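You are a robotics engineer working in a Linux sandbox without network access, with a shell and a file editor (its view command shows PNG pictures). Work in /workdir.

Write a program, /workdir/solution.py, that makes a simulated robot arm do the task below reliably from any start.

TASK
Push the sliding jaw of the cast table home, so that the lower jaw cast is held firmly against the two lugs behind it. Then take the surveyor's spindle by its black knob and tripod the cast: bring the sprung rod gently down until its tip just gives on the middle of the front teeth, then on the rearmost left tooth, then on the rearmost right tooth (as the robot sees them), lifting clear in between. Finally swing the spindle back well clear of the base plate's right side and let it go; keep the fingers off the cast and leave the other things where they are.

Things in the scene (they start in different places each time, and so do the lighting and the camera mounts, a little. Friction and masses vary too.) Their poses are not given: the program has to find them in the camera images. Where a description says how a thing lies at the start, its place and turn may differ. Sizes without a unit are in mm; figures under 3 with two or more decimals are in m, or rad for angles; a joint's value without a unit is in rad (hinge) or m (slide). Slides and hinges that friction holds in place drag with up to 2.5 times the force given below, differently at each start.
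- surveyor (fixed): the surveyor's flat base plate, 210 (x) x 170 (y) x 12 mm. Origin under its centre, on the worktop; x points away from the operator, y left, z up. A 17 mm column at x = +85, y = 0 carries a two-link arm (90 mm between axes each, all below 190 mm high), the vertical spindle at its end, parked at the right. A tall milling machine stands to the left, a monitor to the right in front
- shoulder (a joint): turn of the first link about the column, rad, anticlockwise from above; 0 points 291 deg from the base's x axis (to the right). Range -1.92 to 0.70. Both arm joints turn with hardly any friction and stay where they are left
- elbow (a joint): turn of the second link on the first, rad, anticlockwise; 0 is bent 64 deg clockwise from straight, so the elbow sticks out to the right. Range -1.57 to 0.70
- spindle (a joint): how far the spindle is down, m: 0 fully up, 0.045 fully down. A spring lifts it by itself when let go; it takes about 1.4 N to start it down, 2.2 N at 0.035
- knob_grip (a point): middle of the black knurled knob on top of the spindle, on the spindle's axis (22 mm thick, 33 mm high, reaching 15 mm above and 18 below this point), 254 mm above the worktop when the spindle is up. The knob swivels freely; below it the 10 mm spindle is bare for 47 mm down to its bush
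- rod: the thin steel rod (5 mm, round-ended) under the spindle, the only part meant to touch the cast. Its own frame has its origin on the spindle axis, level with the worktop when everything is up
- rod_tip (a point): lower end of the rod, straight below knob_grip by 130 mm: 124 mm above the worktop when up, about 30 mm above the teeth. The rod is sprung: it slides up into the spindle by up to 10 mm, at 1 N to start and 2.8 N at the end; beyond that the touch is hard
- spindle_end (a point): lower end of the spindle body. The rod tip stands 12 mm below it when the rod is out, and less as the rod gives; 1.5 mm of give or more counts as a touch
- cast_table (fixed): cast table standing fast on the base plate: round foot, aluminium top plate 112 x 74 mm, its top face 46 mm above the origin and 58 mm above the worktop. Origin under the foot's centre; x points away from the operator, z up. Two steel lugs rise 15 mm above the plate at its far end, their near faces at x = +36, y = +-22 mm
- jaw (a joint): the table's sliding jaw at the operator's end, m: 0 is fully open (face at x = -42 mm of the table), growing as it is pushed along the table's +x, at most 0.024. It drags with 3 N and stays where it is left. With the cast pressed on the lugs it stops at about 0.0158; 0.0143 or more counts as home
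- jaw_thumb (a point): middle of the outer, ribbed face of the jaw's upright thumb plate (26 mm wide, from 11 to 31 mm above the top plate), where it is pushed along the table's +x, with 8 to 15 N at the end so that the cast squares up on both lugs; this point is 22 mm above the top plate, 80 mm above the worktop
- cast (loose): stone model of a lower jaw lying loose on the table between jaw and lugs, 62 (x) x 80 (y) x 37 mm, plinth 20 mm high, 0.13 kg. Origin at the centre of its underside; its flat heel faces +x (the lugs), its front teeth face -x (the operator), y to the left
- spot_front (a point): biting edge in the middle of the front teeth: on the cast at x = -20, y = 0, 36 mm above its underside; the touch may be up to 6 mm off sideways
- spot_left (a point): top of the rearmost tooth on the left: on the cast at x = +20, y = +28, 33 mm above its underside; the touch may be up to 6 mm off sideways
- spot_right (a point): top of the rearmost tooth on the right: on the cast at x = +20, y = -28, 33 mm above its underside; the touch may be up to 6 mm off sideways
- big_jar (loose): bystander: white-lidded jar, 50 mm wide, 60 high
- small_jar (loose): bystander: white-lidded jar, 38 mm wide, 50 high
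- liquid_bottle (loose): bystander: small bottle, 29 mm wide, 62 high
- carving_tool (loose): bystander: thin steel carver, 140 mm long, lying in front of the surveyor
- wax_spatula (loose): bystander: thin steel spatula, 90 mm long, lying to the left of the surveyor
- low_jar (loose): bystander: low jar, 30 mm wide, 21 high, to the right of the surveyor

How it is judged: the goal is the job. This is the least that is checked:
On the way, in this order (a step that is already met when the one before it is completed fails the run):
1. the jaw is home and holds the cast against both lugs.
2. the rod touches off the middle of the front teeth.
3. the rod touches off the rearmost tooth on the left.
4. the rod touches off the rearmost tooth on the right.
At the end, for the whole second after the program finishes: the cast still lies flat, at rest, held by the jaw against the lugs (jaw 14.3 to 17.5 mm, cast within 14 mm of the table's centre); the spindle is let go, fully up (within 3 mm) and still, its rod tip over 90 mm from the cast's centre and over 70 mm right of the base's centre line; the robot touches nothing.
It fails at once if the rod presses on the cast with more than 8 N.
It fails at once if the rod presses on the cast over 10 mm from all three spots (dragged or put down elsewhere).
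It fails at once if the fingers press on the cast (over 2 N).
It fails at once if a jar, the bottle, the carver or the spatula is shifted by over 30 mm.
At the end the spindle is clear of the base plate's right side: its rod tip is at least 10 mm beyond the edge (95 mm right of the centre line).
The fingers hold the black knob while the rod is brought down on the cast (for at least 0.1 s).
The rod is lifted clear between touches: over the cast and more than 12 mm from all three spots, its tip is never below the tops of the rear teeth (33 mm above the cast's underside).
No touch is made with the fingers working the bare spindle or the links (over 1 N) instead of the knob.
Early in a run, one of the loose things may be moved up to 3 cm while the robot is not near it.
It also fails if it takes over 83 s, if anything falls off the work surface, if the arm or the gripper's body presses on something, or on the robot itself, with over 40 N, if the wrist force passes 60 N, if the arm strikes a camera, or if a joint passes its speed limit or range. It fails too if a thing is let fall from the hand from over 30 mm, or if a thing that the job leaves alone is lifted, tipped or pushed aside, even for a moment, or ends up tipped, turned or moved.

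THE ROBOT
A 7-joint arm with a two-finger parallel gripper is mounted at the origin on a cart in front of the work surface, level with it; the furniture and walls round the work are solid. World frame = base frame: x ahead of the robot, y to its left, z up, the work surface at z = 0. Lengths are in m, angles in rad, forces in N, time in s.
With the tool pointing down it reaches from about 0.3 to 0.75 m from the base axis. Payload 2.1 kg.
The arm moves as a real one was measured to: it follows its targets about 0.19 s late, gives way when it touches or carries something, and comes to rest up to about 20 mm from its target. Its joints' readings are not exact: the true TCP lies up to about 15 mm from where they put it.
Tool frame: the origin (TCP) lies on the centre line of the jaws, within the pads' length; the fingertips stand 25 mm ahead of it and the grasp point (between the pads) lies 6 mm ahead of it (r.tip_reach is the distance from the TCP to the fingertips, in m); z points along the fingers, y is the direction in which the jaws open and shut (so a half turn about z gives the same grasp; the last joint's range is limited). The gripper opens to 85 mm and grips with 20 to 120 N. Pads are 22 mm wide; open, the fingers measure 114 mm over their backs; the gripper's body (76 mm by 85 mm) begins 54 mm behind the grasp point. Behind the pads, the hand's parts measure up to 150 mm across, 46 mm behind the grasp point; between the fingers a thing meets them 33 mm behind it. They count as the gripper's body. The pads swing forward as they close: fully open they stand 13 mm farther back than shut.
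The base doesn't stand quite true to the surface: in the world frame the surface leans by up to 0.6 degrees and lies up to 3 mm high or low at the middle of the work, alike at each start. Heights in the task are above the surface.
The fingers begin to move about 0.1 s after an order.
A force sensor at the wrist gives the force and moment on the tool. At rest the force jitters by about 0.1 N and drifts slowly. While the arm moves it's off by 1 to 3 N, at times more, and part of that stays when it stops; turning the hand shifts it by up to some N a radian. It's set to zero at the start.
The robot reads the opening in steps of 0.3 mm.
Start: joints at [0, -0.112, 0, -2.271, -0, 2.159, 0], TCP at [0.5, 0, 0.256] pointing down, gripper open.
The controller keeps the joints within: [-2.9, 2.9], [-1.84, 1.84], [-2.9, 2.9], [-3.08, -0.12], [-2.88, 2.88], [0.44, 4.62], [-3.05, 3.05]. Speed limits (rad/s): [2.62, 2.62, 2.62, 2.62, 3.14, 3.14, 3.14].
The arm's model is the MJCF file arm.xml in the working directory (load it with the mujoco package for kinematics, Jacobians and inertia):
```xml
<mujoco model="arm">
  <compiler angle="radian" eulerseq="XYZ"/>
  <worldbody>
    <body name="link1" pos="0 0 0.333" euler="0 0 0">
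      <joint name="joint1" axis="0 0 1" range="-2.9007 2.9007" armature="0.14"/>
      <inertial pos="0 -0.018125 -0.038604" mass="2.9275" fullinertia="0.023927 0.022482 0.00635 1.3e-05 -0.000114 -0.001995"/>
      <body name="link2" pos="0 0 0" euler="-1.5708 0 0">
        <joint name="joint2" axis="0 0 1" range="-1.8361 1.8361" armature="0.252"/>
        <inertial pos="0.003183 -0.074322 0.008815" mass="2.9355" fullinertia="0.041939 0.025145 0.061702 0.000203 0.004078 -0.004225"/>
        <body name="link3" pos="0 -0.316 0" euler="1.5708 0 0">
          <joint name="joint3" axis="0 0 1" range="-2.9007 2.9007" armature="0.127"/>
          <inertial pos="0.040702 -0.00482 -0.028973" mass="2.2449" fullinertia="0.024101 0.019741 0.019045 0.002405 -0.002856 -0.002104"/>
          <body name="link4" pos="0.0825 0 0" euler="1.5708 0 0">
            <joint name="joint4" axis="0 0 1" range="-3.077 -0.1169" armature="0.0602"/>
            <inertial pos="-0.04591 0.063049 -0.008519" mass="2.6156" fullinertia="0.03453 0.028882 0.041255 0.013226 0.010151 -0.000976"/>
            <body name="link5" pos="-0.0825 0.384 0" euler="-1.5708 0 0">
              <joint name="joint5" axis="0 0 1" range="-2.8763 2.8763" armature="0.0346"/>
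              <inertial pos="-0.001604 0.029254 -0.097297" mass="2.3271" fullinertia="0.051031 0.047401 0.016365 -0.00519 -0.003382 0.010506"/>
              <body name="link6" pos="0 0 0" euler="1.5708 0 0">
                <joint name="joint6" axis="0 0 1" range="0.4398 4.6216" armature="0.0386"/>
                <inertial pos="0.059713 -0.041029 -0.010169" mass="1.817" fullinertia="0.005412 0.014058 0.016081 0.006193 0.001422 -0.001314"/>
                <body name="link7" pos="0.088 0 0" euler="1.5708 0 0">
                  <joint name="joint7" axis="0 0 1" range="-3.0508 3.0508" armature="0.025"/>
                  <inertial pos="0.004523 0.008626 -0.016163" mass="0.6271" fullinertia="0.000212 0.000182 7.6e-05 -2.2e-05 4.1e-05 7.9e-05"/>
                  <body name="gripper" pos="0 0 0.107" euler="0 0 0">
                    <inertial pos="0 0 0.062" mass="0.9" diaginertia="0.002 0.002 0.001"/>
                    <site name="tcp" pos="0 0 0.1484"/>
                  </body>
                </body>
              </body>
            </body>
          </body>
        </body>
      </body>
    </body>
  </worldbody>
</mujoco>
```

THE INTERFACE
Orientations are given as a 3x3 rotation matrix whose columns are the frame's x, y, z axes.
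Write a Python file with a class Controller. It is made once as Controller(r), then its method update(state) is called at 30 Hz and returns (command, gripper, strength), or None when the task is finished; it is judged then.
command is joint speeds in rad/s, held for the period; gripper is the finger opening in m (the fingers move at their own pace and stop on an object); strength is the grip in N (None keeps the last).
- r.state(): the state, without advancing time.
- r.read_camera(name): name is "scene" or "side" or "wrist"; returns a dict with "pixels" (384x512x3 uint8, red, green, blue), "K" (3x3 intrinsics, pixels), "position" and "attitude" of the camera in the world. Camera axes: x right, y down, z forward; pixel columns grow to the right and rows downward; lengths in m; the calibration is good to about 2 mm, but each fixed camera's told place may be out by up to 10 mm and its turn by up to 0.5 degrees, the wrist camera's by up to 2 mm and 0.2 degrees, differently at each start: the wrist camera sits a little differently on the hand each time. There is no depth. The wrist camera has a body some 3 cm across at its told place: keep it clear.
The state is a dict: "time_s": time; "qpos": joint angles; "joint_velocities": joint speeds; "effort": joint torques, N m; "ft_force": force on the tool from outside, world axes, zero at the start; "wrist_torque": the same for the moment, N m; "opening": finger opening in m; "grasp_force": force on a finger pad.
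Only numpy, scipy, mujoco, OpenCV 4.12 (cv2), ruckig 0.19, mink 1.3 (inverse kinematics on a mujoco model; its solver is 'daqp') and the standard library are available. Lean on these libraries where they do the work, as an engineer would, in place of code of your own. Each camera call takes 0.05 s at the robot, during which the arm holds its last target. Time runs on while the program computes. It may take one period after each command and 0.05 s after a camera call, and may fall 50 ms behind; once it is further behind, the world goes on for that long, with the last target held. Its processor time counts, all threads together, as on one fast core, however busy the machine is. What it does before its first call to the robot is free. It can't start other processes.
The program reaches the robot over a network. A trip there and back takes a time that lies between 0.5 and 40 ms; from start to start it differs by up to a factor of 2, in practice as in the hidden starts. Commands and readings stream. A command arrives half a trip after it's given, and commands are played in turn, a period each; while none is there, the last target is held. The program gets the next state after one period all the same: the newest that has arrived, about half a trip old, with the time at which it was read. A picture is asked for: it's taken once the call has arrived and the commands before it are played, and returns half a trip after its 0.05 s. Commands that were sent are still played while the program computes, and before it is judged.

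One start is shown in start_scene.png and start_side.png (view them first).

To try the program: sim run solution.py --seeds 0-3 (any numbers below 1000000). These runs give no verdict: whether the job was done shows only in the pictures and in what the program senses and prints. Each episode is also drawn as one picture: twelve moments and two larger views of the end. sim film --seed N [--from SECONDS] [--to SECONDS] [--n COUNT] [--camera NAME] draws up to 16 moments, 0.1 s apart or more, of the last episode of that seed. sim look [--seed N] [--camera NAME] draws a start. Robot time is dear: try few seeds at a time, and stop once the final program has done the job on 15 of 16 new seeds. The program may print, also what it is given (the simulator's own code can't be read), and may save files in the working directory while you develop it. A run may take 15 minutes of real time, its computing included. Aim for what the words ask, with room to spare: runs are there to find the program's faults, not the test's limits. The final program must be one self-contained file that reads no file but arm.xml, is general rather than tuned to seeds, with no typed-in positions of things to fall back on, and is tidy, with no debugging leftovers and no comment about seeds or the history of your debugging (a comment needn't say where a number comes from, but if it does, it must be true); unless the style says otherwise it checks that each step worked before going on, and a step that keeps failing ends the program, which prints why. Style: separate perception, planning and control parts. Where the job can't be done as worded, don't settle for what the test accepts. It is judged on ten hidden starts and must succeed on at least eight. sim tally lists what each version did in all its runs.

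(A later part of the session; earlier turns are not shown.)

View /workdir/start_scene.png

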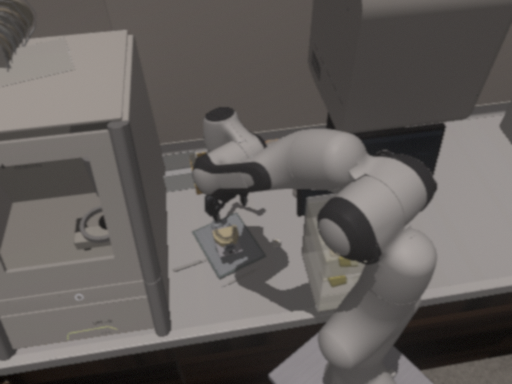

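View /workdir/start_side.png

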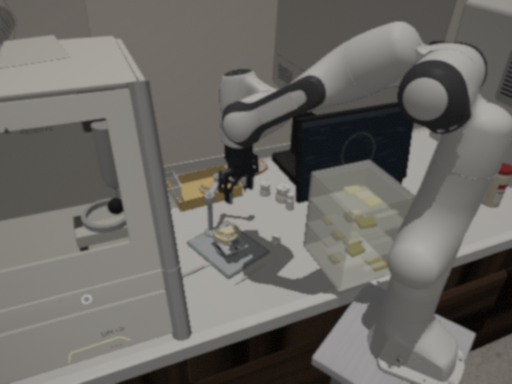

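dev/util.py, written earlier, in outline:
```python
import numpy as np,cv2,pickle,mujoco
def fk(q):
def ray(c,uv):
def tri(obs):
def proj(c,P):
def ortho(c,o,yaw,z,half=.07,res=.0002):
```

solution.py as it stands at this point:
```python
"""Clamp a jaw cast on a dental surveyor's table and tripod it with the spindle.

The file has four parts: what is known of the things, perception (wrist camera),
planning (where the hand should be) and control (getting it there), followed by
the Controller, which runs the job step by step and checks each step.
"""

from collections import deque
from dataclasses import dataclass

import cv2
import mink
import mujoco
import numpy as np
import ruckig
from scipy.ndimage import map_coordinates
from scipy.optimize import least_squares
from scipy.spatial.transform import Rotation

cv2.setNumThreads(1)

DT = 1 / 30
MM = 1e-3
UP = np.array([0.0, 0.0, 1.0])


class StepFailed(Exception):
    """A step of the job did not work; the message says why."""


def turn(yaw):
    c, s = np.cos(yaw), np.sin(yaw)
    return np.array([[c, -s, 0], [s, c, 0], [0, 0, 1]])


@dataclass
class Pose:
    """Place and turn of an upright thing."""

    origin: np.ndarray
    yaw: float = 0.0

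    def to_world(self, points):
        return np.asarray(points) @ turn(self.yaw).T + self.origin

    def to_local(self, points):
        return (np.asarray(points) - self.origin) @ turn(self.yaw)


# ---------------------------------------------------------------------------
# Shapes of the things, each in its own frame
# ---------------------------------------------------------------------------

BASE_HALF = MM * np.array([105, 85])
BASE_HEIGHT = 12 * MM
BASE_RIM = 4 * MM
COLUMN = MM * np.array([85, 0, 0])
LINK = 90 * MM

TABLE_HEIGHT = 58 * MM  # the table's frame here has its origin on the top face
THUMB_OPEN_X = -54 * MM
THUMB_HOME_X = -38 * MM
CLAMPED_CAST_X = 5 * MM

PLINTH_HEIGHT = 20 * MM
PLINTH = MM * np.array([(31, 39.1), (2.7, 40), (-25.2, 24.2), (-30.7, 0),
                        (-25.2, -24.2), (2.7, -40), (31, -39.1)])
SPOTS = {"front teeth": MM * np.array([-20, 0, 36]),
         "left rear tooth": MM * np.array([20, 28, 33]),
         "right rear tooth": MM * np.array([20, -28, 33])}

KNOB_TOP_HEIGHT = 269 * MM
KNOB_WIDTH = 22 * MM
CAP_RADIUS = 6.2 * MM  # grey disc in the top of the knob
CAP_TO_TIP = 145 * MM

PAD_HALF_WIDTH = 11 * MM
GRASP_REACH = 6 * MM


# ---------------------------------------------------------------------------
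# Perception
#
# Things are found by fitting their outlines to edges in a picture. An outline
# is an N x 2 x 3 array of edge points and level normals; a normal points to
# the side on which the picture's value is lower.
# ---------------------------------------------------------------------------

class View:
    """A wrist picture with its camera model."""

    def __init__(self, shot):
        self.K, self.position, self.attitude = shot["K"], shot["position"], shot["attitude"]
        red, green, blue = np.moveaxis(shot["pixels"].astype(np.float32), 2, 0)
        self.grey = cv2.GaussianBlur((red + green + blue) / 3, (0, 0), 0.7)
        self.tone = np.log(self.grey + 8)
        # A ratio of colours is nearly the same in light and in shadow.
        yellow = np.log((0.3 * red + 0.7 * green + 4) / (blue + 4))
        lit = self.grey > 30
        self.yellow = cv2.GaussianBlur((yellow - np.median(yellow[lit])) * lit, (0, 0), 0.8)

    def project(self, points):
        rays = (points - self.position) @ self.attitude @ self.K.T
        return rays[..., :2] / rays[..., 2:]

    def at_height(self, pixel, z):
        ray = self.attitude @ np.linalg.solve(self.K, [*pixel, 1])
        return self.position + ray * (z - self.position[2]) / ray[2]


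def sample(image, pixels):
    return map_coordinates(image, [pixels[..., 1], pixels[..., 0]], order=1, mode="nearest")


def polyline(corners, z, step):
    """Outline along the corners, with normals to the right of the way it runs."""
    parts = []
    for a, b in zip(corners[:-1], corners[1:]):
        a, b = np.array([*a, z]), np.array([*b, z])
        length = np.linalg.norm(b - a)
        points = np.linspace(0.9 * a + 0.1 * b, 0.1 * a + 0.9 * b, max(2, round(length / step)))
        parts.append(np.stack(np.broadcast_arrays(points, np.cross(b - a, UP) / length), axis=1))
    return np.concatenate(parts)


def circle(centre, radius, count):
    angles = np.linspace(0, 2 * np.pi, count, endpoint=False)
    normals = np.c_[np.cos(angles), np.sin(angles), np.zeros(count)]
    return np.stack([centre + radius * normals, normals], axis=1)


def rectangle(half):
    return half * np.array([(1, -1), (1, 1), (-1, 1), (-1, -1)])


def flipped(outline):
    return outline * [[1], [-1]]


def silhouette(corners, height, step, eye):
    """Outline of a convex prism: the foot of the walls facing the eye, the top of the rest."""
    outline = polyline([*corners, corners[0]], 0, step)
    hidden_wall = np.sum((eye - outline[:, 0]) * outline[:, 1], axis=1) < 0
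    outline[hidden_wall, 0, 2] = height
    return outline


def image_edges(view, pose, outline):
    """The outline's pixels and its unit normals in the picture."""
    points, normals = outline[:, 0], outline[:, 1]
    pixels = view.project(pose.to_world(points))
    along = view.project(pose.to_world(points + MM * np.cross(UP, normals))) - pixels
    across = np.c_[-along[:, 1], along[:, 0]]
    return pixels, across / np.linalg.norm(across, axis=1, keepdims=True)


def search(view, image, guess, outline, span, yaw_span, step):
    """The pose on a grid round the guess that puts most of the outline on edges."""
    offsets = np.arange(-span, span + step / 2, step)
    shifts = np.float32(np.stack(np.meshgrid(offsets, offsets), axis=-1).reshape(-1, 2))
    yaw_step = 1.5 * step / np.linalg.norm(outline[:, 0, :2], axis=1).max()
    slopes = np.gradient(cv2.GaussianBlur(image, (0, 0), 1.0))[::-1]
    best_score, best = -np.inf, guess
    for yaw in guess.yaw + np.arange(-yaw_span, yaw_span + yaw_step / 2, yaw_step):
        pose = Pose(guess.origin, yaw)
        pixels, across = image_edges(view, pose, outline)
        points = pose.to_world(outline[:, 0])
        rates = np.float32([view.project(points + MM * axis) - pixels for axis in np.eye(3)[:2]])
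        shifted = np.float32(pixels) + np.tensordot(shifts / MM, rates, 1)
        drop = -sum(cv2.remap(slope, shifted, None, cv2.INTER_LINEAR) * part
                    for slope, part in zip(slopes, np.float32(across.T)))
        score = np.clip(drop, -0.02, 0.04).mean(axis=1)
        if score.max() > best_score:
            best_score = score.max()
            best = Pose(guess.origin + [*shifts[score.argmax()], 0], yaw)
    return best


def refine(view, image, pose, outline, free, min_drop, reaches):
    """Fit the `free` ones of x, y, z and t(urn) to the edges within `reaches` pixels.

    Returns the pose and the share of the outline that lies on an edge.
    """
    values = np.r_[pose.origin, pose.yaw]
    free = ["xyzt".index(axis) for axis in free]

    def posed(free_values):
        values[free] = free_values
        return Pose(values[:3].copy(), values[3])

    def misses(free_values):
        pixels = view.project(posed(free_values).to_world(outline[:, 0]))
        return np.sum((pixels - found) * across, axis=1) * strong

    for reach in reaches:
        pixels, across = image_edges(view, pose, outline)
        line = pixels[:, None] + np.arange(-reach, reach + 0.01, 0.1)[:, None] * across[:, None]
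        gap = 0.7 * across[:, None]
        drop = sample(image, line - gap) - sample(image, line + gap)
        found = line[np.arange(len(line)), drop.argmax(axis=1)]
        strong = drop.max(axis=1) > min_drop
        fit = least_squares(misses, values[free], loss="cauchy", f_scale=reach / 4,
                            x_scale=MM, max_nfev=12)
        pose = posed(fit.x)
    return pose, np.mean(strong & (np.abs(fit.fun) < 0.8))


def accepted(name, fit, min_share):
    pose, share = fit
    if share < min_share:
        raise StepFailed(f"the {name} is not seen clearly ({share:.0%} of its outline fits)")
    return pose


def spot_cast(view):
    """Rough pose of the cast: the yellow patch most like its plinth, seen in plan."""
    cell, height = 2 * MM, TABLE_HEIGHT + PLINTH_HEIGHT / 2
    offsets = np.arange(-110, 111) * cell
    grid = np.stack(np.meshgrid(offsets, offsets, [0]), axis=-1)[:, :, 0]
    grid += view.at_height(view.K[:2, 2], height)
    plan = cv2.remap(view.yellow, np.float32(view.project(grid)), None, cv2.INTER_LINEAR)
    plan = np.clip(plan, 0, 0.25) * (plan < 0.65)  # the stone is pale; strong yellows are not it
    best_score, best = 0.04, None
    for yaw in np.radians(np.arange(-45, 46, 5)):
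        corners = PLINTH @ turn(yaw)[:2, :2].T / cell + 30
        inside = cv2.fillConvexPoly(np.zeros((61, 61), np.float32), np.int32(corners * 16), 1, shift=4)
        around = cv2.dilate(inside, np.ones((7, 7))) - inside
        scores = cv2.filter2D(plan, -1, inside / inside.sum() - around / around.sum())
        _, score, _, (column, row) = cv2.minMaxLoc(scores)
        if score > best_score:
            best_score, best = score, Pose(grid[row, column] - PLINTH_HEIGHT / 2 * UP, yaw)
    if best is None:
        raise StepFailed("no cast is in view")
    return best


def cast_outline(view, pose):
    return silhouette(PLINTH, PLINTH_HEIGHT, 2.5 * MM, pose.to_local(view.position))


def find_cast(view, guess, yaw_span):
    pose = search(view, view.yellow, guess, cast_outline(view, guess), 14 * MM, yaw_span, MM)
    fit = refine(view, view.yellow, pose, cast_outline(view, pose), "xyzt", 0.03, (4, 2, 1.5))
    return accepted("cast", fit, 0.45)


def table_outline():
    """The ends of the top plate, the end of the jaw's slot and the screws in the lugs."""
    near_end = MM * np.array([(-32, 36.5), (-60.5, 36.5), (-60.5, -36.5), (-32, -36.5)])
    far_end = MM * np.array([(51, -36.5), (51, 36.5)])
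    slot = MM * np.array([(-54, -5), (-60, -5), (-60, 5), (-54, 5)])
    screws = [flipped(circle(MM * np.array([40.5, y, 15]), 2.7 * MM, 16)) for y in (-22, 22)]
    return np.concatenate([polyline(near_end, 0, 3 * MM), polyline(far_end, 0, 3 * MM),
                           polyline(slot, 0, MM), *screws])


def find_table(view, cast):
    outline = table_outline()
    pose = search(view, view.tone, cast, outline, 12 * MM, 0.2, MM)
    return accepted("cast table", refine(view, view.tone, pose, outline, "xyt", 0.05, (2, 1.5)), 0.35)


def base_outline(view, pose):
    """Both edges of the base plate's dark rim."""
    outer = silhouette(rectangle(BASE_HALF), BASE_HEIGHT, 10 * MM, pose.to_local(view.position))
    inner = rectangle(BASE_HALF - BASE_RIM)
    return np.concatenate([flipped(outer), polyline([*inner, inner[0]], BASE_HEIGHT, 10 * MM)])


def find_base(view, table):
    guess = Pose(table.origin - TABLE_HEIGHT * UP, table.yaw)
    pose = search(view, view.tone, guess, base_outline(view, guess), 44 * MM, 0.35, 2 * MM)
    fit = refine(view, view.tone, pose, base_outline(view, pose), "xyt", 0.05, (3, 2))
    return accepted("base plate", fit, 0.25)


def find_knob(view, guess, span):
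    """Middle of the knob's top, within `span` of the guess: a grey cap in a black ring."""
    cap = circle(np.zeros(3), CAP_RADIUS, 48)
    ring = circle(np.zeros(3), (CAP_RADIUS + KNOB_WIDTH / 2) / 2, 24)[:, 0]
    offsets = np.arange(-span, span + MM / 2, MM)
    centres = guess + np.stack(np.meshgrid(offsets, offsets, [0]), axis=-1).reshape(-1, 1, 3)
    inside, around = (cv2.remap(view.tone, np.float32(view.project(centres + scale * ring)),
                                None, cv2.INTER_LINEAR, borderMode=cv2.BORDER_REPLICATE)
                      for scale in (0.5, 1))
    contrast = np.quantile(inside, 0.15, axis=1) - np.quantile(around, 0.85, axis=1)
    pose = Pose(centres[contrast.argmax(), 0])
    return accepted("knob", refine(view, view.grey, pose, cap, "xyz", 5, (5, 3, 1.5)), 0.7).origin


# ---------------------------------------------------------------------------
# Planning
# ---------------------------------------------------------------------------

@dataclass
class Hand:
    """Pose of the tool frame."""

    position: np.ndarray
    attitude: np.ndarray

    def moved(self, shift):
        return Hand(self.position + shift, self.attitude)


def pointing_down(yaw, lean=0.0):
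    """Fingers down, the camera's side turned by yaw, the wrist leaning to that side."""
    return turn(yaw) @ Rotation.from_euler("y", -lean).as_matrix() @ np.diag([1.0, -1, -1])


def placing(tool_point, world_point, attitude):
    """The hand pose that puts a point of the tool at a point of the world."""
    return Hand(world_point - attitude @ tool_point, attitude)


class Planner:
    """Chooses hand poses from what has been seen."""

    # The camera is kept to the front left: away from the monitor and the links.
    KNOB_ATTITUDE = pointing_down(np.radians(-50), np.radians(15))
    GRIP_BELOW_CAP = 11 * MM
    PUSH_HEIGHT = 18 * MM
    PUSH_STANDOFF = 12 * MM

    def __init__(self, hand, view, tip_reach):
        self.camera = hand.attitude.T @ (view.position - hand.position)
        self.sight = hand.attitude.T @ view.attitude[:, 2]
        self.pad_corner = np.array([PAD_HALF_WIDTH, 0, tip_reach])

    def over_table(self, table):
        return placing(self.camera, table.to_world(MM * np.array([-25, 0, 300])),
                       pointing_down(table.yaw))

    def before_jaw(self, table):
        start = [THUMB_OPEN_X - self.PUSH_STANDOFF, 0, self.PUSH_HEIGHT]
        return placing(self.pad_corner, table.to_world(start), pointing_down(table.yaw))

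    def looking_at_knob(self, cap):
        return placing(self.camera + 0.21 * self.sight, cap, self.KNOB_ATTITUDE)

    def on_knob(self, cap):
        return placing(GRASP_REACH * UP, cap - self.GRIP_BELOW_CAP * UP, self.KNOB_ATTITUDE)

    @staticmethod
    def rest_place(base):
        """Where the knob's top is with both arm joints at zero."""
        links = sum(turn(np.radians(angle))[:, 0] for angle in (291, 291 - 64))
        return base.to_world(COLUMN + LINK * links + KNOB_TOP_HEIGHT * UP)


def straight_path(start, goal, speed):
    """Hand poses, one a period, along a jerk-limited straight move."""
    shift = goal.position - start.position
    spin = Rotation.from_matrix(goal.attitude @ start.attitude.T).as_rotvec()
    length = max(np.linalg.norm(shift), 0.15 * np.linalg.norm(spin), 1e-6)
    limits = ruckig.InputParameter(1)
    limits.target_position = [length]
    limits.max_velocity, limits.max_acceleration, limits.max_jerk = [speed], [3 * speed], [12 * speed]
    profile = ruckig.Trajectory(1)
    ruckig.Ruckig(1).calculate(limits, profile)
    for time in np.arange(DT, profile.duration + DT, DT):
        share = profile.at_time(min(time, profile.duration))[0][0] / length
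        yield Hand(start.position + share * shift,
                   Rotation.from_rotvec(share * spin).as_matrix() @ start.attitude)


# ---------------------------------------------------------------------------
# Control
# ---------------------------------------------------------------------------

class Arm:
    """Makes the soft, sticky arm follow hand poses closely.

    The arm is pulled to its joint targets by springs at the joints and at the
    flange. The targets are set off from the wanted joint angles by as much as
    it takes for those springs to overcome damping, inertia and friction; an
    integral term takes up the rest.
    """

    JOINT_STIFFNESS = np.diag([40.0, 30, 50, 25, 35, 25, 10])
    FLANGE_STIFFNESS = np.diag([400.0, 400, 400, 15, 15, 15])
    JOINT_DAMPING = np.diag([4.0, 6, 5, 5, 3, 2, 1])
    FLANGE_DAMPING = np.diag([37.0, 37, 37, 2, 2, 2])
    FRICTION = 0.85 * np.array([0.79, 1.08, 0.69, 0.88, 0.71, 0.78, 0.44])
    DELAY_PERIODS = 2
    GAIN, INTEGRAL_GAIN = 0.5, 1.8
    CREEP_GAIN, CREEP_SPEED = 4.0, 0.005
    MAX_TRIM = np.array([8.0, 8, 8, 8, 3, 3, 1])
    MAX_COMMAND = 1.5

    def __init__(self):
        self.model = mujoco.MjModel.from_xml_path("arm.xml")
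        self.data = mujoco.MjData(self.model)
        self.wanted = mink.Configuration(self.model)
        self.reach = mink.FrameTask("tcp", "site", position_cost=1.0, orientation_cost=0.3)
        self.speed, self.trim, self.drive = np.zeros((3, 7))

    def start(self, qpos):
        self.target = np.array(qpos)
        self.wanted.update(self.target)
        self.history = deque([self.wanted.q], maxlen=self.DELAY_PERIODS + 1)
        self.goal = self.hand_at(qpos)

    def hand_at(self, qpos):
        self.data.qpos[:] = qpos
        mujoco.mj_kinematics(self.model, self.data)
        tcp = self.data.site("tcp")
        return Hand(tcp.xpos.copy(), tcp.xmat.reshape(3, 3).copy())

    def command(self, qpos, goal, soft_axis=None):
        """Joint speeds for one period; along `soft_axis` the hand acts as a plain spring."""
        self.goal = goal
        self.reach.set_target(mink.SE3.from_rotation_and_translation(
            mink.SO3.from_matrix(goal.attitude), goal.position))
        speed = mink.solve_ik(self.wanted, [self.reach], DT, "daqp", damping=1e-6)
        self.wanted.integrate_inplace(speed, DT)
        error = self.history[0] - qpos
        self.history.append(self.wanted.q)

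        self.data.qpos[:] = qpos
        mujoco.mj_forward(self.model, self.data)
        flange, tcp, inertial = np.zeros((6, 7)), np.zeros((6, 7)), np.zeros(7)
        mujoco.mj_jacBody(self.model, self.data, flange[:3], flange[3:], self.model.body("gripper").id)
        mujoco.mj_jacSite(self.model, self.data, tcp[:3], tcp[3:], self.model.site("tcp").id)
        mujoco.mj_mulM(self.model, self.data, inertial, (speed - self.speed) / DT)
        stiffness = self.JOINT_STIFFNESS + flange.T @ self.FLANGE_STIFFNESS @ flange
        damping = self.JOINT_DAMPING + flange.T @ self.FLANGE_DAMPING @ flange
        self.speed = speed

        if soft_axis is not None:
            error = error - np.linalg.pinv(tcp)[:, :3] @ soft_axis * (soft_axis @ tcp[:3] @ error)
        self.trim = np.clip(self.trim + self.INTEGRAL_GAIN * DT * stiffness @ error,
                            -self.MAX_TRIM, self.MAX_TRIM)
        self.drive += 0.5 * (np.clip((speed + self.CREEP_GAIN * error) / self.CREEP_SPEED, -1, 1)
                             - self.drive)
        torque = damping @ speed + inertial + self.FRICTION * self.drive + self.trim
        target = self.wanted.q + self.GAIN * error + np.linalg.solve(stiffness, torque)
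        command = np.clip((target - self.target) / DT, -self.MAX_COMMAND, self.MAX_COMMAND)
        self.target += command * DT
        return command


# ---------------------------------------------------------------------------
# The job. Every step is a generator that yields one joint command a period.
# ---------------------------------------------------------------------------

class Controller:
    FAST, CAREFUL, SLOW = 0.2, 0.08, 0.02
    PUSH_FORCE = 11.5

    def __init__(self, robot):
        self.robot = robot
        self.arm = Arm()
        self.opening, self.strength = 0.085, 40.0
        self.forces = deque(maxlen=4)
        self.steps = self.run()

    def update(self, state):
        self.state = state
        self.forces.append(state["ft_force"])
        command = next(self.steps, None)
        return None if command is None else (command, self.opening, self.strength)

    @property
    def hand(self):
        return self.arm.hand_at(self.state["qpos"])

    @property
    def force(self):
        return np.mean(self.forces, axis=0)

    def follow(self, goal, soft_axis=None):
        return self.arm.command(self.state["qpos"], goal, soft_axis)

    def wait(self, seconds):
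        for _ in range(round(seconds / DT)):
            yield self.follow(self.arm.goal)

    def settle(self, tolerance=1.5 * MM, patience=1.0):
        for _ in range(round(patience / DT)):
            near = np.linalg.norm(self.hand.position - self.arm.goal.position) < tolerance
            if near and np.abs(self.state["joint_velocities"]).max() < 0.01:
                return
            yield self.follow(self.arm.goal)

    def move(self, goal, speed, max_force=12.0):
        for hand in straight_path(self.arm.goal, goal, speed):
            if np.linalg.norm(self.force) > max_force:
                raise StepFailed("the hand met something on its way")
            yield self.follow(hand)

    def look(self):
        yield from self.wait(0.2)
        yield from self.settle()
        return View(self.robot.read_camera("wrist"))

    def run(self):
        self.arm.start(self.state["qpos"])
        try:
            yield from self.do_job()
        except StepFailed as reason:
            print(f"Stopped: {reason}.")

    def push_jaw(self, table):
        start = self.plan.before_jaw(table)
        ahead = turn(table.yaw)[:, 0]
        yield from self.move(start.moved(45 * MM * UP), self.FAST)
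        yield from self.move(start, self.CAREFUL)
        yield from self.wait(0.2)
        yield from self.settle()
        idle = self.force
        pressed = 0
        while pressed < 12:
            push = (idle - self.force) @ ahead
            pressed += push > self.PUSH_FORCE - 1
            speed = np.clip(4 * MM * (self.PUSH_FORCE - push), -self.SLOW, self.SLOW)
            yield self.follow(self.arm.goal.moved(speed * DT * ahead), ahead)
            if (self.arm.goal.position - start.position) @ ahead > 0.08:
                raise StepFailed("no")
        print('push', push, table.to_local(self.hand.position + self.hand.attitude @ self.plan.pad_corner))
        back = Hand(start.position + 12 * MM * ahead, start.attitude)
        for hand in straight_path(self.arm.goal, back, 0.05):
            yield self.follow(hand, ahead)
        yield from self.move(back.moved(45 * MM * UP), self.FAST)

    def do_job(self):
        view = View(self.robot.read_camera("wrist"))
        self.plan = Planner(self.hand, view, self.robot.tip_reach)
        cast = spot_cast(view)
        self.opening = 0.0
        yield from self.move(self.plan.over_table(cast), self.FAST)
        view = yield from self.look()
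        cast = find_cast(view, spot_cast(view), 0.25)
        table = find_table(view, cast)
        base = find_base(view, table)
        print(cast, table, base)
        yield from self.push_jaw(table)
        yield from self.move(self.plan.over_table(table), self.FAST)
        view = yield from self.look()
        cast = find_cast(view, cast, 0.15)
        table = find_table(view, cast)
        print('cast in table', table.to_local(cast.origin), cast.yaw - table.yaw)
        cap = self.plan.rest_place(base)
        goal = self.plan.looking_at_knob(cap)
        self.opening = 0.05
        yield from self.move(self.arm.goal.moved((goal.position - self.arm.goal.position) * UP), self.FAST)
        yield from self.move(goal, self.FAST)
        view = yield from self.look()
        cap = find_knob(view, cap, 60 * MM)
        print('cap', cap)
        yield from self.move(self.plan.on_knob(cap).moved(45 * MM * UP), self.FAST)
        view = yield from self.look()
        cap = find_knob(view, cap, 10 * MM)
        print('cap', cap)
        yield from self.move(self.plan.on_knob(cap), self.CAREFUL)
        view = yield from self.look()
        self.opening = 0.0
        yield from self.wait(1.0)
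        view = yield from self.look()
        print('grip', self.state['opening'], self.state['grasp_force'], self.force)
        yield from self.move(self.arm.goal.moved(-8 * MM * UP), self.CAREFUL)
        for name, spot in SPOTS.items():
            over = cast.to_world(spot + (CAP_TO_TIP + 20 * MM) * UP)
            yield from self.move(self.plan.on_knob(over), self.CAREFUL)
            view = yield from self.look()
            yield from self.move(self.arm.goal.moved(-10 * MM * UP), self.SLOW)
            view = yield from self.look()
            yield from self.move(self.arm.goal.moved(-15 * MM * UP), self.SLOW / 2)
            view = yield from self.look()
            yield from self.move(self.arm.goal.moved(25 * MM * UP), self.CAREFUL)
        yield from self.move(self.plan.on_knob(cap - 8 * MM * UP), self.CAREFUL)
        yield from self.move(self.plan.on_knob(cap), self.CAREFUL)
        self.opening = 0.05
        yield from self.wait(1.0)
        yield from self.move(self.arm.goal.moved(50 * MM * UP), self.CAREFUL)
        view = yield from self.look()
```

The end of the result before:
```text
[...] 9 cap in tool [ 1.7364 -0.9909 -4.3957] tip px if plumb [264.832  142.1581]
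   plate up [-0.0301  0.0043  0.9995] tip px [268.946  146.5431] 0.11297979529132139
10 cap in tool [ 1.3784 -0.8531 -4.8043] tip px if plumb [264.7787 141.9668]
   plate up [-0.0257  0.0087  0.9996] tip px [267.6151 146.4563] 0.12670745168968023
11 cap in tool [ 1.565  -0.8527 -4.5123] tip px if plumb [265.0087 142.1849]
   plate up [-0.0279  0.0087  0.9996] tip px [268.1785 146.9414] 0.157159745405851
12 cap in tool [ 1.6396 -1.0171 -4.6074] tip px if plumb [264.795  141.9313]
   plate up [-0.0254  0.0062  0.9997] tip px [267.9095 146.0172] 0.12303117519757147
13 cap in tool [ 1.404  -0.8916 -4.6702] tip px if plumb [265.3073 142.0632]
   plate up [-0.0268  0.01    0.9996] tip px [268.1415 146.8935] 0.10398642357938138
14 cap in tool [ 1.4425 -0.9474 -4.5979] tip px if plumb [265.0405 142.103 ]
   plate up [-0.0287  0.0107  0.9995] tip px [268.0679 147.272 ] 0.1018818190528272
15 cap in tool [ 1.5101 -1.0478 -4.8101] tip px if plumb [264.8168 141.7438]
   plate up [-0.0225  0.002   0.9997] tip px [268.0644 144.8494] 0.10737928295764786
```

```bash
cd /workdir/dev; cat > cal2.py <<'E'
import sys;sys.path.insert(0,'..')
from util import *
from solution import *
log,pics,G=pickle.load(open('data/r_59462.pkl','rb'));w=[c for n,c,st in pics]
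for i in (7,8):
    v=View(w[i]);p,R=fk(pics[i][2]['qpos']);cap=find_knob(v,p+R@[0,0,.006]+[0,0,.011],.008)
    print(v.yellow[143:146,262:274].round(2))
    tip=v.at_height((267.7,147.0),cap[2]-.1425);up=(cap-tip)/np.linalg.norm(cap-tip);print(up)
    c0=np.array([268.,155.5]);E=[]
    for a in np.radians(np.arange(-80,81,10)):
        n=np.array([np.sin(a),-np.cos(a)]);line=c0+np.arange(5,14,.05)[:,None]*n;dr=sample(v.grey,line+.7*n)-sample(v.grey,line-.7*n);E.append(line[dr.argmax()])
    E=np.array(E)
    for sl in (slice(0,17),slice(2,15)):
        def f(x):
            c=cap-x[0]*up;return np.array([np.linalg.norm(v.at_height(e,c[2])-c)-x[1] for e in E[sl]])*1e3
        r=least_squares(f,[.127,.006]);print(r.x*1e3,r.fun.round(2))
t=np.array([s['time_s'] for s,q in log]);P=np.array([fk(s['qpos'])[0] for s,q in log]);F=np.array([s['ft_force'] for s,q in log])
for a,b in ((29.9,31.6),(37.2,38.8)):
    k=(t>a)&(t<b);print(np.c_[t,P[:,2]*1e3,F][k][::2].round(2))
E
python cal2.py
```

```text
[[ 0.23  0.23  0.23  0.2   0.16  0.15  0.16  0.18  0.2   0.23  0.24  0.24]
 [ 0.23  0.23  0.2   0.13  0.06  0.02  0.03  0.07  0.14  0.2   0.24  0.24]
 [ 0.23  0.22  0.16  0.06 -0.02 -0.05 -0.05 -0.02  0.06  0.16  0.22  0.23]]
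[-0.0282  0.0105  0.9995]
[129.8247   6.4653] [-0.25 -0.11 -0.23 -0.46 -0.42 -0.71 -0.61 -0.49 -0.62 -0.95  0.56  1.41  2.03  2.23 -0.48 -0.61 -0.28]
[123.277    8.5758] [-0.95 -0.82 -0.51 -0.57 -0.31 -0.12 -0.22 -0.59  0.76  1.4   1.74  1.61 -1.4 ]
[[ 0.16  0.18  0.2   0.2   0.18  0.16  0.15  0.16  0.19  0.22  0.23  0.23]
 [ 0.19  0.21  0.2   0.15  0.09  0.05  0.03  0.05  0.12  0.18  0.22  0.23]
 [ 0.21  0.21  0.16  0.07 -0.   -0.04 -0.04 -0.02  0.03  0.12  0.19  0.23]]
[-0.0269  0.011   0.9996]
[127.6163   6.7041] [-0.47 -0.63 -0.3  -0.42 -0.44 -0.36 -0.3  -0.32 -0.02 -0.37 -0.15  1.92  0.16 -0.1   2.38 -0.26 -0.33]
[114.4956  11.2421] [-1.17 -0.83 -0.5  -0.17  0.08  0.15  0.46  0.08  0.15  1.82 -0.12 -0.77  0.84]
[[ 29.91 244.33   0.6   -0.33   1.63]
 [ 29.98 244.21   0.65  -0.16   1.88]
 [ 30.04 244.     0.65  -0.55   1.95]
 [ 30.11 243.66   0.49  -0.6    2.14]
 [ 30.18 243.12   0.9   -0.3    2.4 ]
 [ 30.24 242.41   0.71  -0.29   1.96]
 [ 30.31 241.6    0.84  -0.25   2.21]
 [ 30.38 240.77   0.91  -0.08   1.73]
 [ 30.44 239.98   0.89  -0.52   2.09]
 [ 30.51 239.27   0.6   -0.29   2.05]
 [ 30.58 238.63   0.65  -0.64   2.11]
 [ 30.64 238.04   0.38  -0.18   2.15]
 [ 30.71 237.61   0.22  -0.05   3.35]
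 [ 30.78 237.52   0.36   0.07   3.47]
 [ 30.84 237.47   0.56  -0.05   3.7 ]
 [ 30.91 237.2    0.39  -0.28   3.87]
 [ 30.98 236.68   0.3   -0.25   3.85]
 [ 31.04 235.92   0.62  -0.26   3.56]
 [ 31.11 235.05   0.37  -0.18   3.72]
 [ 31.18 234.19   0.65   0.15   3.96]
 [ 31.24 233.41   0.74   0.12   3.72]
 [ 31.31 232.77   0.97   0.11   3.8 ]
 [ 31.38 232.29   0.73  -0.17   3.98]
 [ 31.44 231.94   0.9   -0.27   4.38]
 [ 31.51 231.68   0.86  -0.23   4.5 ]
 [ 31.58 231.46   0.86  -0.45   4.41]]
[[ 37.22 243.35   0.47  -0.87   2.41]
 [ 37.29 242.53   0.52  -0.57   2.13]
 [ 37.36 241.71   0.82  -0.48   2.25]
 [ 37.42 240.98   0.9   -0.52   2.23]
 [ 37.49 240.36   0.65  -0.75   2.18]
 [ 37.56 239.84   0.68  -0.5    2.12]
 [ 37.62 239.34   0.45  -0.81   2.02]
 [ 37.69 238.82   0.35  -0.63   2.31]
 [ 37.76 238.23   0.43  -0.64   2.54]
 [ 37.83 237.58   0.44  -0.13   2.5 ]
 [ 37.89 237.09   0.31  -0.31   3.51]
 [ 37.96 236.88   0.4   -0.25   3.35]
 [ 38.02 236.7    0.07  -0.04   3.5 ]
 [ 38.09 236.38   0.33  -0.24   3.64]
 [ 38.16 235.85   0.32  -0.43   3.5 ]
 [ 38.22 235.14   0.41  -0.54   3.9 ]
 [ 38.29 234.33   0.63   0.12   3.7 ]
 [ 38.36 233.51   0.68  -0.13   4.23]
 [ 38.42 232.76   0.71  -0.42   4.43]
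 [ 38.49 232.19   0.67  -0.1    4.34]
 [ 38.56 231.79   0.76  -0.18   4.27]
 [ 38.62 231.52   0.8   -0.46   4.01]
 [ 38.69 231.34   1.14  -0.21   3.99]
 [ 38.76 231.21   1.51  -0.43   4.34]]
```

```bash
cd /workdir/dev; sed -i 's/dr=sample(v.grey,line+.7\*n)-sample(v.grey,line-.7\*n)/dr=sample(v.tone,line+.7*n)-sample(v.tone,line-.7*n)/; s/(267.7,147.0)/(267.5,147.2)/; /^t=np/,$d' cal2.py; python cal2.py
```

```text
[[ 0.23  0.23  0.23  0.2   0.16  0.15  0.16  0.18  0.2   0.23  0.24  0.24]
 [ 0.23  0.23  0.2   0.13  0.06  0.02  0.03  0.07  0.14  0.2   0.24  0.24]
 [ 0.23  0.22  0.16  0.06 -0.02 -0.05 -0.05 -0.02  0.06  0.16  0.22  0.23]]
[-0.0281  0.012   0.9995]
[128.5995   6.0821] [ 0.01 -0.16  0.14 -0.01 -0.04 -0.01  0.09  0.04 -0.05  0.04  0.09 -0.03 -0.11 -0.02 -0.13 -0.05  0.2 ]
[128.8961   5.9944] [ 0.17  0.01 -0.05 -0.02  0.07  0.02 -0.08  0.02  0.08 -0.04 -0.11  0.01 -0.08]
[[ 0.16  0.18  0.2   0.2   0.18  0.16  0.15  0.16  0.19  0.22  0.23  0.23]
 [ 0.19  0.21  0.2   0.15  0.09  0.05  0.03  0.05  0.12  0.18  0.22  0.23]
 [ 0.21  0.21  0.16  0.07 -0.   -0.04 -0.04 -0.02  0.03  0.12  0.19  0.23]]
[-0.0268  0.0125  0.9996]
[128.778    6.0222] [-0.34 -0.19 -0.28 -0.21 -0.19 -0.09  0.04  0.03 -0.07  0.03  0.09  0.01  0.34  0.27  0.27  0.04  0.26]
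[128.321    6.1763] [-0.35 -0.25 -0.2  -0.09  0.05  0.05 -0.05  0.05  0.09 -0.    0.3   0.22  0.18]
```

```bash
cd /workdir/dev; python - <<'E'
import sys;sys.path.insert(0,'..')
from util import *
from solution import *
import solution as S
log,pics=pickle.load(open('data/p1_0.pkl','rb'));c0=pics[0][1];sc=pics[1][1];sd=pics[2][1]
print('vent',tri([(sc,(315,65)),(sd,(285,72))]))
for z in (.0,.3,.4,.45,.5,.55):
    print(z,[View(c).at_height(p,z) for c,p in ((sc,(341,123)),(sc,(310,52)),(sd,(270,80)))])
V=[View(dict(c0,pixels=cv2.imread(f'../pics/look_{i}.png')[:,:,::-1])) for i in (1,2,5,6,7,9,11,15,17,18)]
for v in V:
    c=find_cast(v,spot_cast(v),.25);t=find_table(v,c);b=find_base(v,t);out=[]
    # mean profile across the rim
    o=polyline([*rectangle(BASE_HALF),rectangle(BASE_HALF)[0]],.012,.005);k=np.arange(-9,5,1)*1e-3
    pr=np.array([np.median(sample(v.tone,v.project(b.to_world(o[:,0]+kk*o[:,1])))) for kk in k]);print((pr-pr[0]).round(2))
    o=table_outline();px,ac=image_edges(v,t,o)
    res=[]
    for name,sl in (('screws',slice(-32,None)),):
        p,_=refine(v,v.tone,t,o[sl],'xy',.05,(2,1.5));res.append(t.to_local(p.origin)[0]*1e3)
    for sel in ((abs(o[:,0,0]+.0605)<1e-5),(abs(o[:,0,0]-.051)<1e-5),(abs(o[:,0,0]+.060)<1e-5)):
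        p,q=refine(v,v.tone,t,o[sel],'x',.05,(2,1.5));res.append(t.to_local(p.origin)[0]*1e3)
    print('     screws,near,far,slot',np.round(res,1))
E
```

```text
vent [ 0.6589 -0.4937  0.384 ]
0.0 [array([ 0.6995, -0.7168,  0.    ]), array([ 1.1588, -0.9952,  0.    ]), array([ 1.2513, -1.2622,  0.    ])]
0.3 [array([ 0.4717, -0.4261,  0.3   ]), array([ 0.8175, -0.6357,  0.3   ]), array([ 0.7895, -0.5896,  0.3   ])]
0.4 [array([ 0.3958, -0.3292,  0.4   ]), array([ 0.7037, -0.5158,  0.4   ]), array([ 0.6356, -0.3654,  0.4   ])]
0.45 [array([ 0.3578, -0.2807,  0.45  ]), array([ 0.6468, -0.4559,  0.45  ]), array([ 0.5586, -0.2533,  0.45  ])]
0.5 [array([ 0.3198, -0.2323,  0.5   ]), array([ 0.5899, -0.396 ,  0.5   ]), array([ 0.4817, -0.1412,  0.5   ])]
0.55 [array([ 0.2819, -0.1838,  0.55  ]), array([ 0.533 , -0.3361,  0.55  ]), array([ 0.4047, -0.0291,  0.55  ])]
[ 0.   -0.02 -0.08 -0.14 -0.17 -0.18 -0.17 -0.07  0.07  0.15  0.16  0.24  0.35  0.47]
     screws,near,far,slot [ 0.1 -0.  -0.6  0.8]
[ 0.   -0.08 -0.16 -0.18 -0.19 -0.21 -0.24 -0.3  -0.24 -0.02  0.2   0.29  0.29  0.29]
     screws,near,far,slot [-0.4  0.4 -1.   1. ]
[ 0.   -0.06 -0.14 -0.17 -0.21 -0.23 -0.24 -0.25 -0.19 -0.04  0.15  0.25  0.26  0.26]
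     screws,near,far,slot [-0.4  0.4 -0.5  0.6]
[ 0.   -0.02 -0.07 -0.09 -0.08 -0.09 -0.1  -0.13 -0.08  0.05  0.19  0.26  0.26  0.26]
     screws,near,far,slot [-0.4  0.7 -0.8  0.2]
[ 0.   -0.12 -0.24 -0.29 -0.3  -0.31 -0.34 -0.37 -0.34 -0.11  0.1   0.15  0.14  0.14]
     screws,near,far,slot [ 0.3  2.4 -0.4  0.7]
[ 0.   -0.06 -0.12 -0.13 -0.14 -0.15 -0.18 -0.16 -0.05  0.13  0.26  0.32  0.33  0.33]
     screws,near,far,slot [-0.6  0.2 -1.2  0.4]
[ 0.   -0.04 -0.13 -0.18 -0.19 -0.2  -0.22 -0.22 -0.17 -0.01  0.13  0.17  0.18  0.18]
     screws,near,far,slot [-1.1  0.6 -1.4  0.1]
[ 0.   -0.03 -0.13 -0.16 -0.17 -0.17 -0.19 -0.2  -0.15 -0.01  0.11  0.19  0.22  0.22]
     screws,near,far,slot [-0.1  1.8 -0.1  0.7]
[ 0.   -0.11 -0.19 -0.22 -0.24 -0.26 -0.31 -0.37 -0.32 -0.24 -0.11  0.01  0.09  0.12]
     screws,near,far,slot [-0.2  0.8 -1.   0.9]
[ 0.   -0.08 -0.15 -0.18 -0.2  -0.21 -0.22 -0.21 -0.16 -0.03  0.13  0.2   0.21  0.21]
     screws,near,far,slot [-0.7  0.2 -0.9  0.1]
```

```bash
cd /workdir; python - <<'E'
s=open('solution.py').read()
def rep(a,b):
    global s
    assert s.count(a)==1,a
    s=s.replace(a,b)
rep("BASE_RIM = 4 * MM","BASE_RIM = 7.3 * MM")
rep('''THUMB_OPEN_X = -54 * MM
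THUMB_HOME_X = -38 * MM
CLAMPED_CAST_X = 5 * MM
''','''THUMB_X = -53.5 * MM  # outer face of the thumb plate, with the jaw fully open
THUMB_HEIGHT = 30 * MM
JAW_TRAVEL = 24 * MM
JAW_HOME = 15.8 * MM
CLAMPED_CAST_X = 5 * MM
''')
rep('''CAP_TO_TIP = 145 * MM
''','''CHUCK_RADIUS = 6.05 * MM  # dark chuck that holds the rod
CAP_TO_CHUCK = 128.7 * MM
CAP_TO_TIP = 145 * MM
''')
rep("[(-32, 36.5), (-60.5, 36.5), (-60.5, -36.5), (-32, -36.5)]","[(-32, 36), (-59, 36), (-59, -36), (-32, -36)]")
rep("[(51, -36.5), (51, 36.5)]","[(51, -36), (51, 36)]")
rep("[(-54, -5), (-60, -5), (-60, 5), (-54, 5)]","[(-53, -5), (-58.6, -5), (-58.6, 5), (-53, 5)]")
rep("[40.5, y, 15]","[41, y, 15]")
rep('''def base_outline(view, pose):''','''def find_jaw(view, table):
    """How far the jaw is pushed in: the dark slot ends where the thumb plate hides it."""
    travels = np.arange(-2 * MM, JAW_TRAVEL, 0.1 * MM)
    x, y = np.meshgrid(THUMB_X + travels, MM * np.arange(-2, 3))
    points = table.to_world(np.stack(np.broadcast_arrays(x, y, THUMB_HEIGHT), axis=-1))
    gap = 0.8 * MM * turn(table.yaw)[:, 0]
    near, far = (sample(view.tone, view.project(points + side * gap)).mean(axis=0) for side in (-1, 1))
    rise = far - near
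    edges, _ = find_peaks(rise, height=0.12)
    if len(edges) == 0:
        raise StepFailed("the jaw is not seen clearly")
    return travels[edges[np.argmax((rise - near)[edges])]]


def base_outline(view, pose):''')
rep("from scipy.optimize import least_squares\n","from scipy.optimize import least_squares\nfrom scipy.signal import find_peaks\n")
rep('''(3, 2))
    return accepted("base plate", fit, 0.25)''','''(3, 2))
    return accepted("base plate", fit, 0.35)''')
rep('''0.7).origin

''','''0.7).origin


def find_spindle_axis(view, cap):
    """Direction from the chuck up to the cap, which is the true vertical.

    The joint readings can put the camera's tilt a degree or two out, and over
    the spindle's length that is enough to miss a tooth.
    """
    guess = Pose(cap - CAP_TO_CHUCK * UP)
    rim = circle(np.zeros(3), CHUCK_RADIUS, 60)
    to_camera = (view.position - cap) * [1, 1, 0]
    outline = flipped(rim[rim[:, 1] @ to_camera > 0.1 * np.linalg.norm(to_camera)])
    pose = search(view, view.tone, guess, outline, 9 * MM, 0, 0.5 * MM, full_slope=0.2)
    chuck = accepted("chuck", refine(view, view.tone, pose, outline, "xy", 0.1, (2, 1.5)), 0.7)
    return (cap - chuck.origin) / np.linalg.norm(cap - chuck.origin)


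def tip_to_spot(view, cap, axis, cast_guess, spot):
    """The way from the rod's tip to a spot on the cast, both taken from one picture."""
    levelling = Rotation.align_vectors(UP, axis)[0].as_matrix()
    level_view = copy(view)
    level_view.attitude = levelling @ view.attitude
    tip = view.position + levelling @ (cap - view.position) - CAP_TO_TIP * UP
    return find_cast(level_view, cast_guess, 0.05).to_world(spot) - tip

''')
rep("from dataclasses import","from copy import copy\nfrom dataclasses import")
rep("outline, span, yaw_span, step):","outline, span, yaw_span, step, full_slope=0.04):")
rep("np.clip(drop, -0.02, 0.04)","np.clip(drop, -full_slope / 2, full_slope)")
rep("PUSH_STANDOFF = 12","PUSH_STANDOFF = 13")
rep("THUMB_OPEN_X - self","THUMB_X - self")
s=s[:s.index("class Controller:")]+'''class Controller:
    TRIES = 3
    FAST, CAREFUL, PUSH_SPEED, TOUCH_SPEED = 0.2, 0.08, 0.014, 0.01
    MAX_STRAY_FORCE = 12.0
    PUSH_FORCE = 11.5
    GRIP_FORCE = 40.0
    KNOB_OPENING = 50 * MM
    CARRY_DROP = 9 * MM  # keeps the carried spindle off its top stop
    CARRY_CLEARANCE = 22 * MM
    AIM_CLEARANCE = 10 * MM
    GIVE = 5 * MM
    MIN_TOUCH_FORCE, MAX_TOUCH_FORCE = 1.1, 4.5

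    def __init__(self, robot):
        self.robot = robot
        self.arm = Arm()
        self.opening = 0.0
        self.forces = deque(maxlen=5)
        self.axis_in_camera = None
        self.steps = self.run()

    def update(self, state):
        self.state = state
        self.forces.append(state["ft_force"])
        command = next(self.steps, None)
        return None if command is None else (command, self.opening, self.GRIP_FORCE)

    def run(self):
        self.arm.start(self.state["qpos"])
        try:
            table, base = yield from self.attempt("finding the surveyor", self.survey)
            cast = yield from self.attempt("clamping the cast", self.clamp, table)
            cap = yield from self.attempt("taking the knob", self.take_knob, base)
            yield from self.shift(-self.CARRY_DROP * UP, self.CAREFUL)
            for name, spot in SPOTS.items():
                yield from self.attempt(f"touching the {name}", self.touch, cast, spot)
            yield from self.park(base, cap[2])
            print("Done.")
        except StepFailed as reason:
            print(f"Stopped: {reason}.")

    def attempt(self, name, step, *args):
        for _ in range(self.TRIES):
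            try:
                return (yield from step(*args))
            except StepFailed as error:
                print(f"Trouble {name}: {error}.")
        raise StepFailed(f"{name} failed {self.TRIES} times")

    # Sensing and moving

    @property
    def hand(self):
        return self.arm.hand_at(self.state["qpos"])

    @property
    def force(self):
        return np.mean(self.forces, axis=0)

    def follow(self, goal, soft_axis=None):
        return self.arm.command(self.state["qpos"], goal, soft_axis)

    def wait(self, seconds):
        for _ in range(round(seconds / DT)):
            yield self.follow(self.arm.goal)

    def settle(self):
        """Wait, for little more than a second, until the hand is still and at its goal."""
        yield from self.wait(0.25)
        for _ in range(30):
            near = np.linalg.norm(self.hand.position - self.arm.goal.position) < MM
            if near and np.abs(self.state["joint_velocities"]).max() < 0.01:
                return
            yield self.follow(self.arm.goal)

    def move(self, goal, speed):
        """Move in a straight line; on meeting something, go back and fail."""
        start = self.arm.goal
        for hand in straight_path(start, goal, speed):
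            if np.linalg.norm(self.force) > self.MAX_STRAY_FORCE:
                for back in straight_path(self.arm.goal, start, self.CAREFUL):
                    yield self.follow(back)
                raise StepFailed("the hand met something on its way")
            yield self.follow(hand)

    def shift(self, offset, speed):
        yield from self.move(self.arm.goal.moved(offset), speed)

    def see(self, perceive, sidestep=8 * MM):
        """Apply `perceive` to a wrist picture; if it fails, try again from nearby."""
        for remaining in reversed(range(self.TRIES)):
            yield from self.settle()
            try:
                return perceive(View(self.robot.read_camera("wrist")))
            except StepFailed as error:
                if not remaining:
                    raise
                print(f"Looking again: {error}.")
            yield from self.shift(sidestep * turn(2.0 * remaining)[:, 0], self.CAREFUL)

    # Steps

    def survey(self):
        """Find the cast table and the base plate."""
        def perceive(view):
            table = find_table(view, find_cast(view, spot_cast(view), 0.25))
            return table, find_base(view, table)

        view = View(self.robot.read_camera("wrist"))
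        self.plan = Planner(self.hand, view, self.robot.tip_reach)
        yield from self.move(self.plan.over_table(spot_cast(view)), self.FAST)
        return (yield from self.see(perceive))

    def clamp(self, table):
        """Push the jaw home with shut fingers, check it by sight and return the cast's pose."""
        def perceive(view):
            cast = find_cast(view, table, 0.15)
            table_now = find_table(view, cast)
            return cast, table_now, find_jaw(view, table_now)

        start = self.plan.before_jaw(table)
        yield from self.move(start.moved(45 * MM * UP), self.FAST)
        yield from self.move(start, self.CAREFUL)
        yield from self.settle()
        push = yield from self.push(turn(table.yaw)[:, 0])
        yield from self.shift(45 * MM * UP, self.FAST)
        yield from self.move(self.plan.over_table(table), self.FAST)

        cast, table, jaw = yield from self.see(perceive)
        gap = CLAMPED_CAST_X - table.to_local(cast.origin)[0]
        skew = np.degrees(cast.yaw - table.yaw)
        report = (f"pushed with {push:.1f} N, jaw at {jaw / MM:.1f} mm, "
                  f"cast {gap / MM:.1f} mm from the lugs and {skew:.1f} deg askew")
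        if push < 8 or jaw < JAW_HOME - 1.5 * MM or gap > 1.5 * MM or abs(skew) > 2:
            raise StepFailed(report)
        print(f"Clamped: {report}.")
        return cast

    def push(self, ahead):
        """Press ahead until the pushing force has held for a moment, then back off."""
        start, idle = self.arm.goal, self.force
        held = 0.0
        for _ in range(round(9 / DT)):
            push = (idle - self.force) @ ahead
            still = np.abs(self.state["joint_velocities"]).max() < 0.02
            held = held + DT if still and push > self.PUSH_FORCE - 1.5 else 0.0
            travel = (self.hand.position - start.position) @ ahead
            if held > 0.5 or travel > self.plan.PUSH_STANDOFF + JAW_TRAVEL:
                break
            speed = np.clip(5 * MM * (self.PUSH_FORCE - push), -self.PUSH_SPEED, self.PUSH_SPEED)
            yield self.follow(self.arm.goal.moved(speed * DT * ahead), ahead)
        for hand in straight_path(self.arm.goal, start.moved((travel - 12 * MM) * ahead), 0.05):
            yield self.follow(hand, ahead)
        yield from self.wait(0.2)
        return push

    def take_knob(self, base):
        """Grip the knob and return where its cap was."""
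        cap = self.plan.rest_place(base)
        lookout = self.plan.looking_at_knob(cap)
        self.opening = self.KNOB_OPENING
        yield from self.shift((lookout.position - self.arm.goal.position) * UP, self.FAST)
        yield from self.move(lookout, self.FAST)
        cap = yield from self.see(lambda view: find_knob(view, cap, 70 * MM))
        yield from self.move(self.plan.on_knob(cap).moved(45 * MM * UP), self.FAST)
        cap = yield from self.see(lambda view: find_knob(view, cap, 12 * MM))
        yield from self.move(self.plan.on_knob(cap), self.CAREFUL)
        yield from self.settle()
        self.opening = 0.0
        yield from self.wait(0.9)
        if abs(self.state["opening"] - KNOB_WIDTH) > 4 * MM or self.state["grasp_force"] < 10:
            reason = f"the fingers closed to {self.state['opening'] / MM:.0f} mm"
            self.opening = self.KNOB_OPENING
            yield from self.wait(0.8)
            raise StepFailed(reason)
        return cap

    def sight_spot(self, view, cast, spot):
        """The way from the tip of the held rod to a spot."""
        cap = find_knob(view, self.plan.held_cap(self.hand), 8 * MM)
        if self.axis_in_camera is None:
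            self.axis_in_camera = find_spindle_axis(view, cap) @ view.attitude
        return tip_to_spot(view, cap, view.attitude @ self.axis_in_camera, cast, spot)

    def aim(self, cast, spot):
        """Bring the rod to hover over a spot; return the hand pose at which it would touch."""
        way = cast.to_world(spot) - self.plan.held_cap(self.arm.goal)
        yield from self.shift(way * [1, 1, 0], self.CAREFUL)
        for _ in range(5):
            way = yield from self.see(lambda view: self.sight_spot(view, cast, spot), 3 * MM)
            contact = Hand(self.hand.position + way, self.arm.goal.attitude)
            hover = contact.moved(self.AIM_CLEARANCE * UP)
            if np.linalg.norm(hover.position - self.hand.position) < 2.5 * MM:
                return contact
            yield from self.move(hover, self.CAREFUL / 2)
        raise StepFailed("the rod would not line up over the spot")

    def lower(self, goal, idle):
        """Bring the rod down gently; stop short if it meets more than its spring."""
        for hand in straight_path(self.arm.goal, goal, self.TOUCH_SPEED):
            if self.force[2] - idle[2] > self.MAX_TOUCH_FORCE:
                break
            yield self.follow(hand)
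        yield from self.wait(0.5)
        return self.force[2] - idle[2]

    def touch(self, cast, spot):
        """Press the rod on a spot until it gives, check that by force, and lift it clear."""
        contact = yield from self.aim(cast, spot)
        yield from self.move(contact.moved(self.AIM_CLEARANCE * UP), self.TOUCH_SPEED)
        yield from self.settle()
        idle = self.force
        rise = yield from self.lower(contact.moved(-self.GIVE * UP), idle)
        if rise < self.MIN_TOUCH_FORCE:
            rise = yield from self.lower(contact.moved(-(self.GIVE + 2 * MM) * UP), idle)
        give = contact.position[2] - self.hand.position[2]
        yield from self.move(contact.moved(self.CARRY_CLEARANCE * UP), self.CAREFUL / 2)
        report = f"{give / MM:.1f} mm past the tooth's top, force up by {rise:.1f} N"
        if rise < self.MIN_TOUCH_FORCE or give < 2 * MM:
            raise StepFailed(f"the rod did not give ({report})")
        print(f"Touched: {report}.")

    def park(self, base, cap_height):
        """Swing the spindle back to the right, let it up, let go and check where it is."""
        rest = self.plan.rest_place(base)
        rest[2] = cap_height
        yield from self.move(self.plan.on_knob(rest - self.CARRY_DROP * UP), self.CAREFUL)
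        yield from self.move(self.plan.on_knob(rest - MM * UP), self.CAREFUL / 2)
        yield from self.settle()
        self.opening = self.KNOB_OPENING
        yield from self.wait(0.9)
        if self.state["opening"] < self.KNOB_OPENING - 5 * MM:
            raise StepFailed("the fingers did not let go of the knob")
        yield from self.shift(45 * MM * UP, self.CAREFUL)
        cap = yield from self.see(lambda view: find_knob(view, rest, 40 * MM))
        beyond, down = -base.to_local(cap)[1] - BASE_HALF[1], cap_height - cap[2]
        report = f"{beyond / MM:.0f} mm beyond the plate's right edge, {down / MM:.1f} mm down"
        if beyond < 25 * MM or down > 3 * MM:
            raise StepFailed(f"the spindle is not parked ({report})")
        print(f"Parked: {report}.")
'''
rep('''    @staticmethod
    def rest_place''','''    def held_cap(self, hand):
        return hand.position + GRASP_REACH * hand.attitude[:, 2] + self.GRIP_BELOW_CAP * UP

    @staticmethod
    def rest_place''')
open('solution.py','w').write(s)
E
cd dev; cat > off.py <<'E'
import sys;sys.path.insert(0,'..')
from util import *
from solution import *
log,pics,G=pickle.load(open('data/r_59462.pkl','rb'));w=[c for n,c,st in pics]
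for i in (1,2):
    v=View(w[i]);c=find_cast(v,spot_cast(v),.25);t=find_table(v,c);print(t.to_local(c.origin),find_jaw(v,t),find_base(v,t))
for i in range(7,16):
    v=View(w[i]);p,R=fk(pics[i][2]['qpos']);cap=find_knob(v,p+R@[0,0,.006]+[0,0,.011],.008);ax=find_spindle_axis(v,cap)
    way=tip_to_spot(v,cap,ax,c,list(SPOTS.values())[(i-7)//3]);print(i,ax,way*1e3,(p+way)*1e3)
E
python off.py
```

```text
[-0.0004  0.0033  0.    ] 0.02340000000000001 Pose(origin=array([ 0.5353, -0.0398,  0.0031]), yaw=np.float64(-0.292673432959925))
[0.0045 0.0032 0.    ] 0.014500000000000008 Pose(origin=array([ 0.5353, -0.04  ,  0.0036]), yaw=np.float64(-0.29408762262512694))
7 [-0.028   0.0122  0.9995] [ -4.3668   1.4026 -20.1072] [501.806  -16.1512 237.4743]
8 [-0.0284  0.0111  0.9995] [-3.9888  1.1034 -9.9773] [501.8521 -16.2555 237.6941]
9 [-0.0269  0.0106  0.9996] [-4.7444  2.0024  5.0292] [502.0193 -15.8929 238.0484]
10 [-0.0291  0.0118  0.9995] [ -4.5603   1.0862 -18.2718] [545.9764   4.0497 236.1099]
11 [-0.0285  0.0104  0.9995] [-4.552   0.9655 -8.2013] [545.9818   4.1954 236.345 ]
12 [-0.0284  0.0102  0.9995] [-5.5299  1.717   5.5152] [545.6536   4.5264 236.1275]
13 [-0.0271  0.013   0.9995] [ -3.9326   1.3707 -17.7741] [535.9772 -51.2164 236.2235]
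14 [-0.027   0.0128  0.9996] [-4.1516  0.9046 -8.5118] [536.0684 -51.1022 236.0663]
15 [-0.0272  0.0135  0.9995] [-5.4517  1.5426  5.3883] [535.81   -50.7885 235.9566]
```

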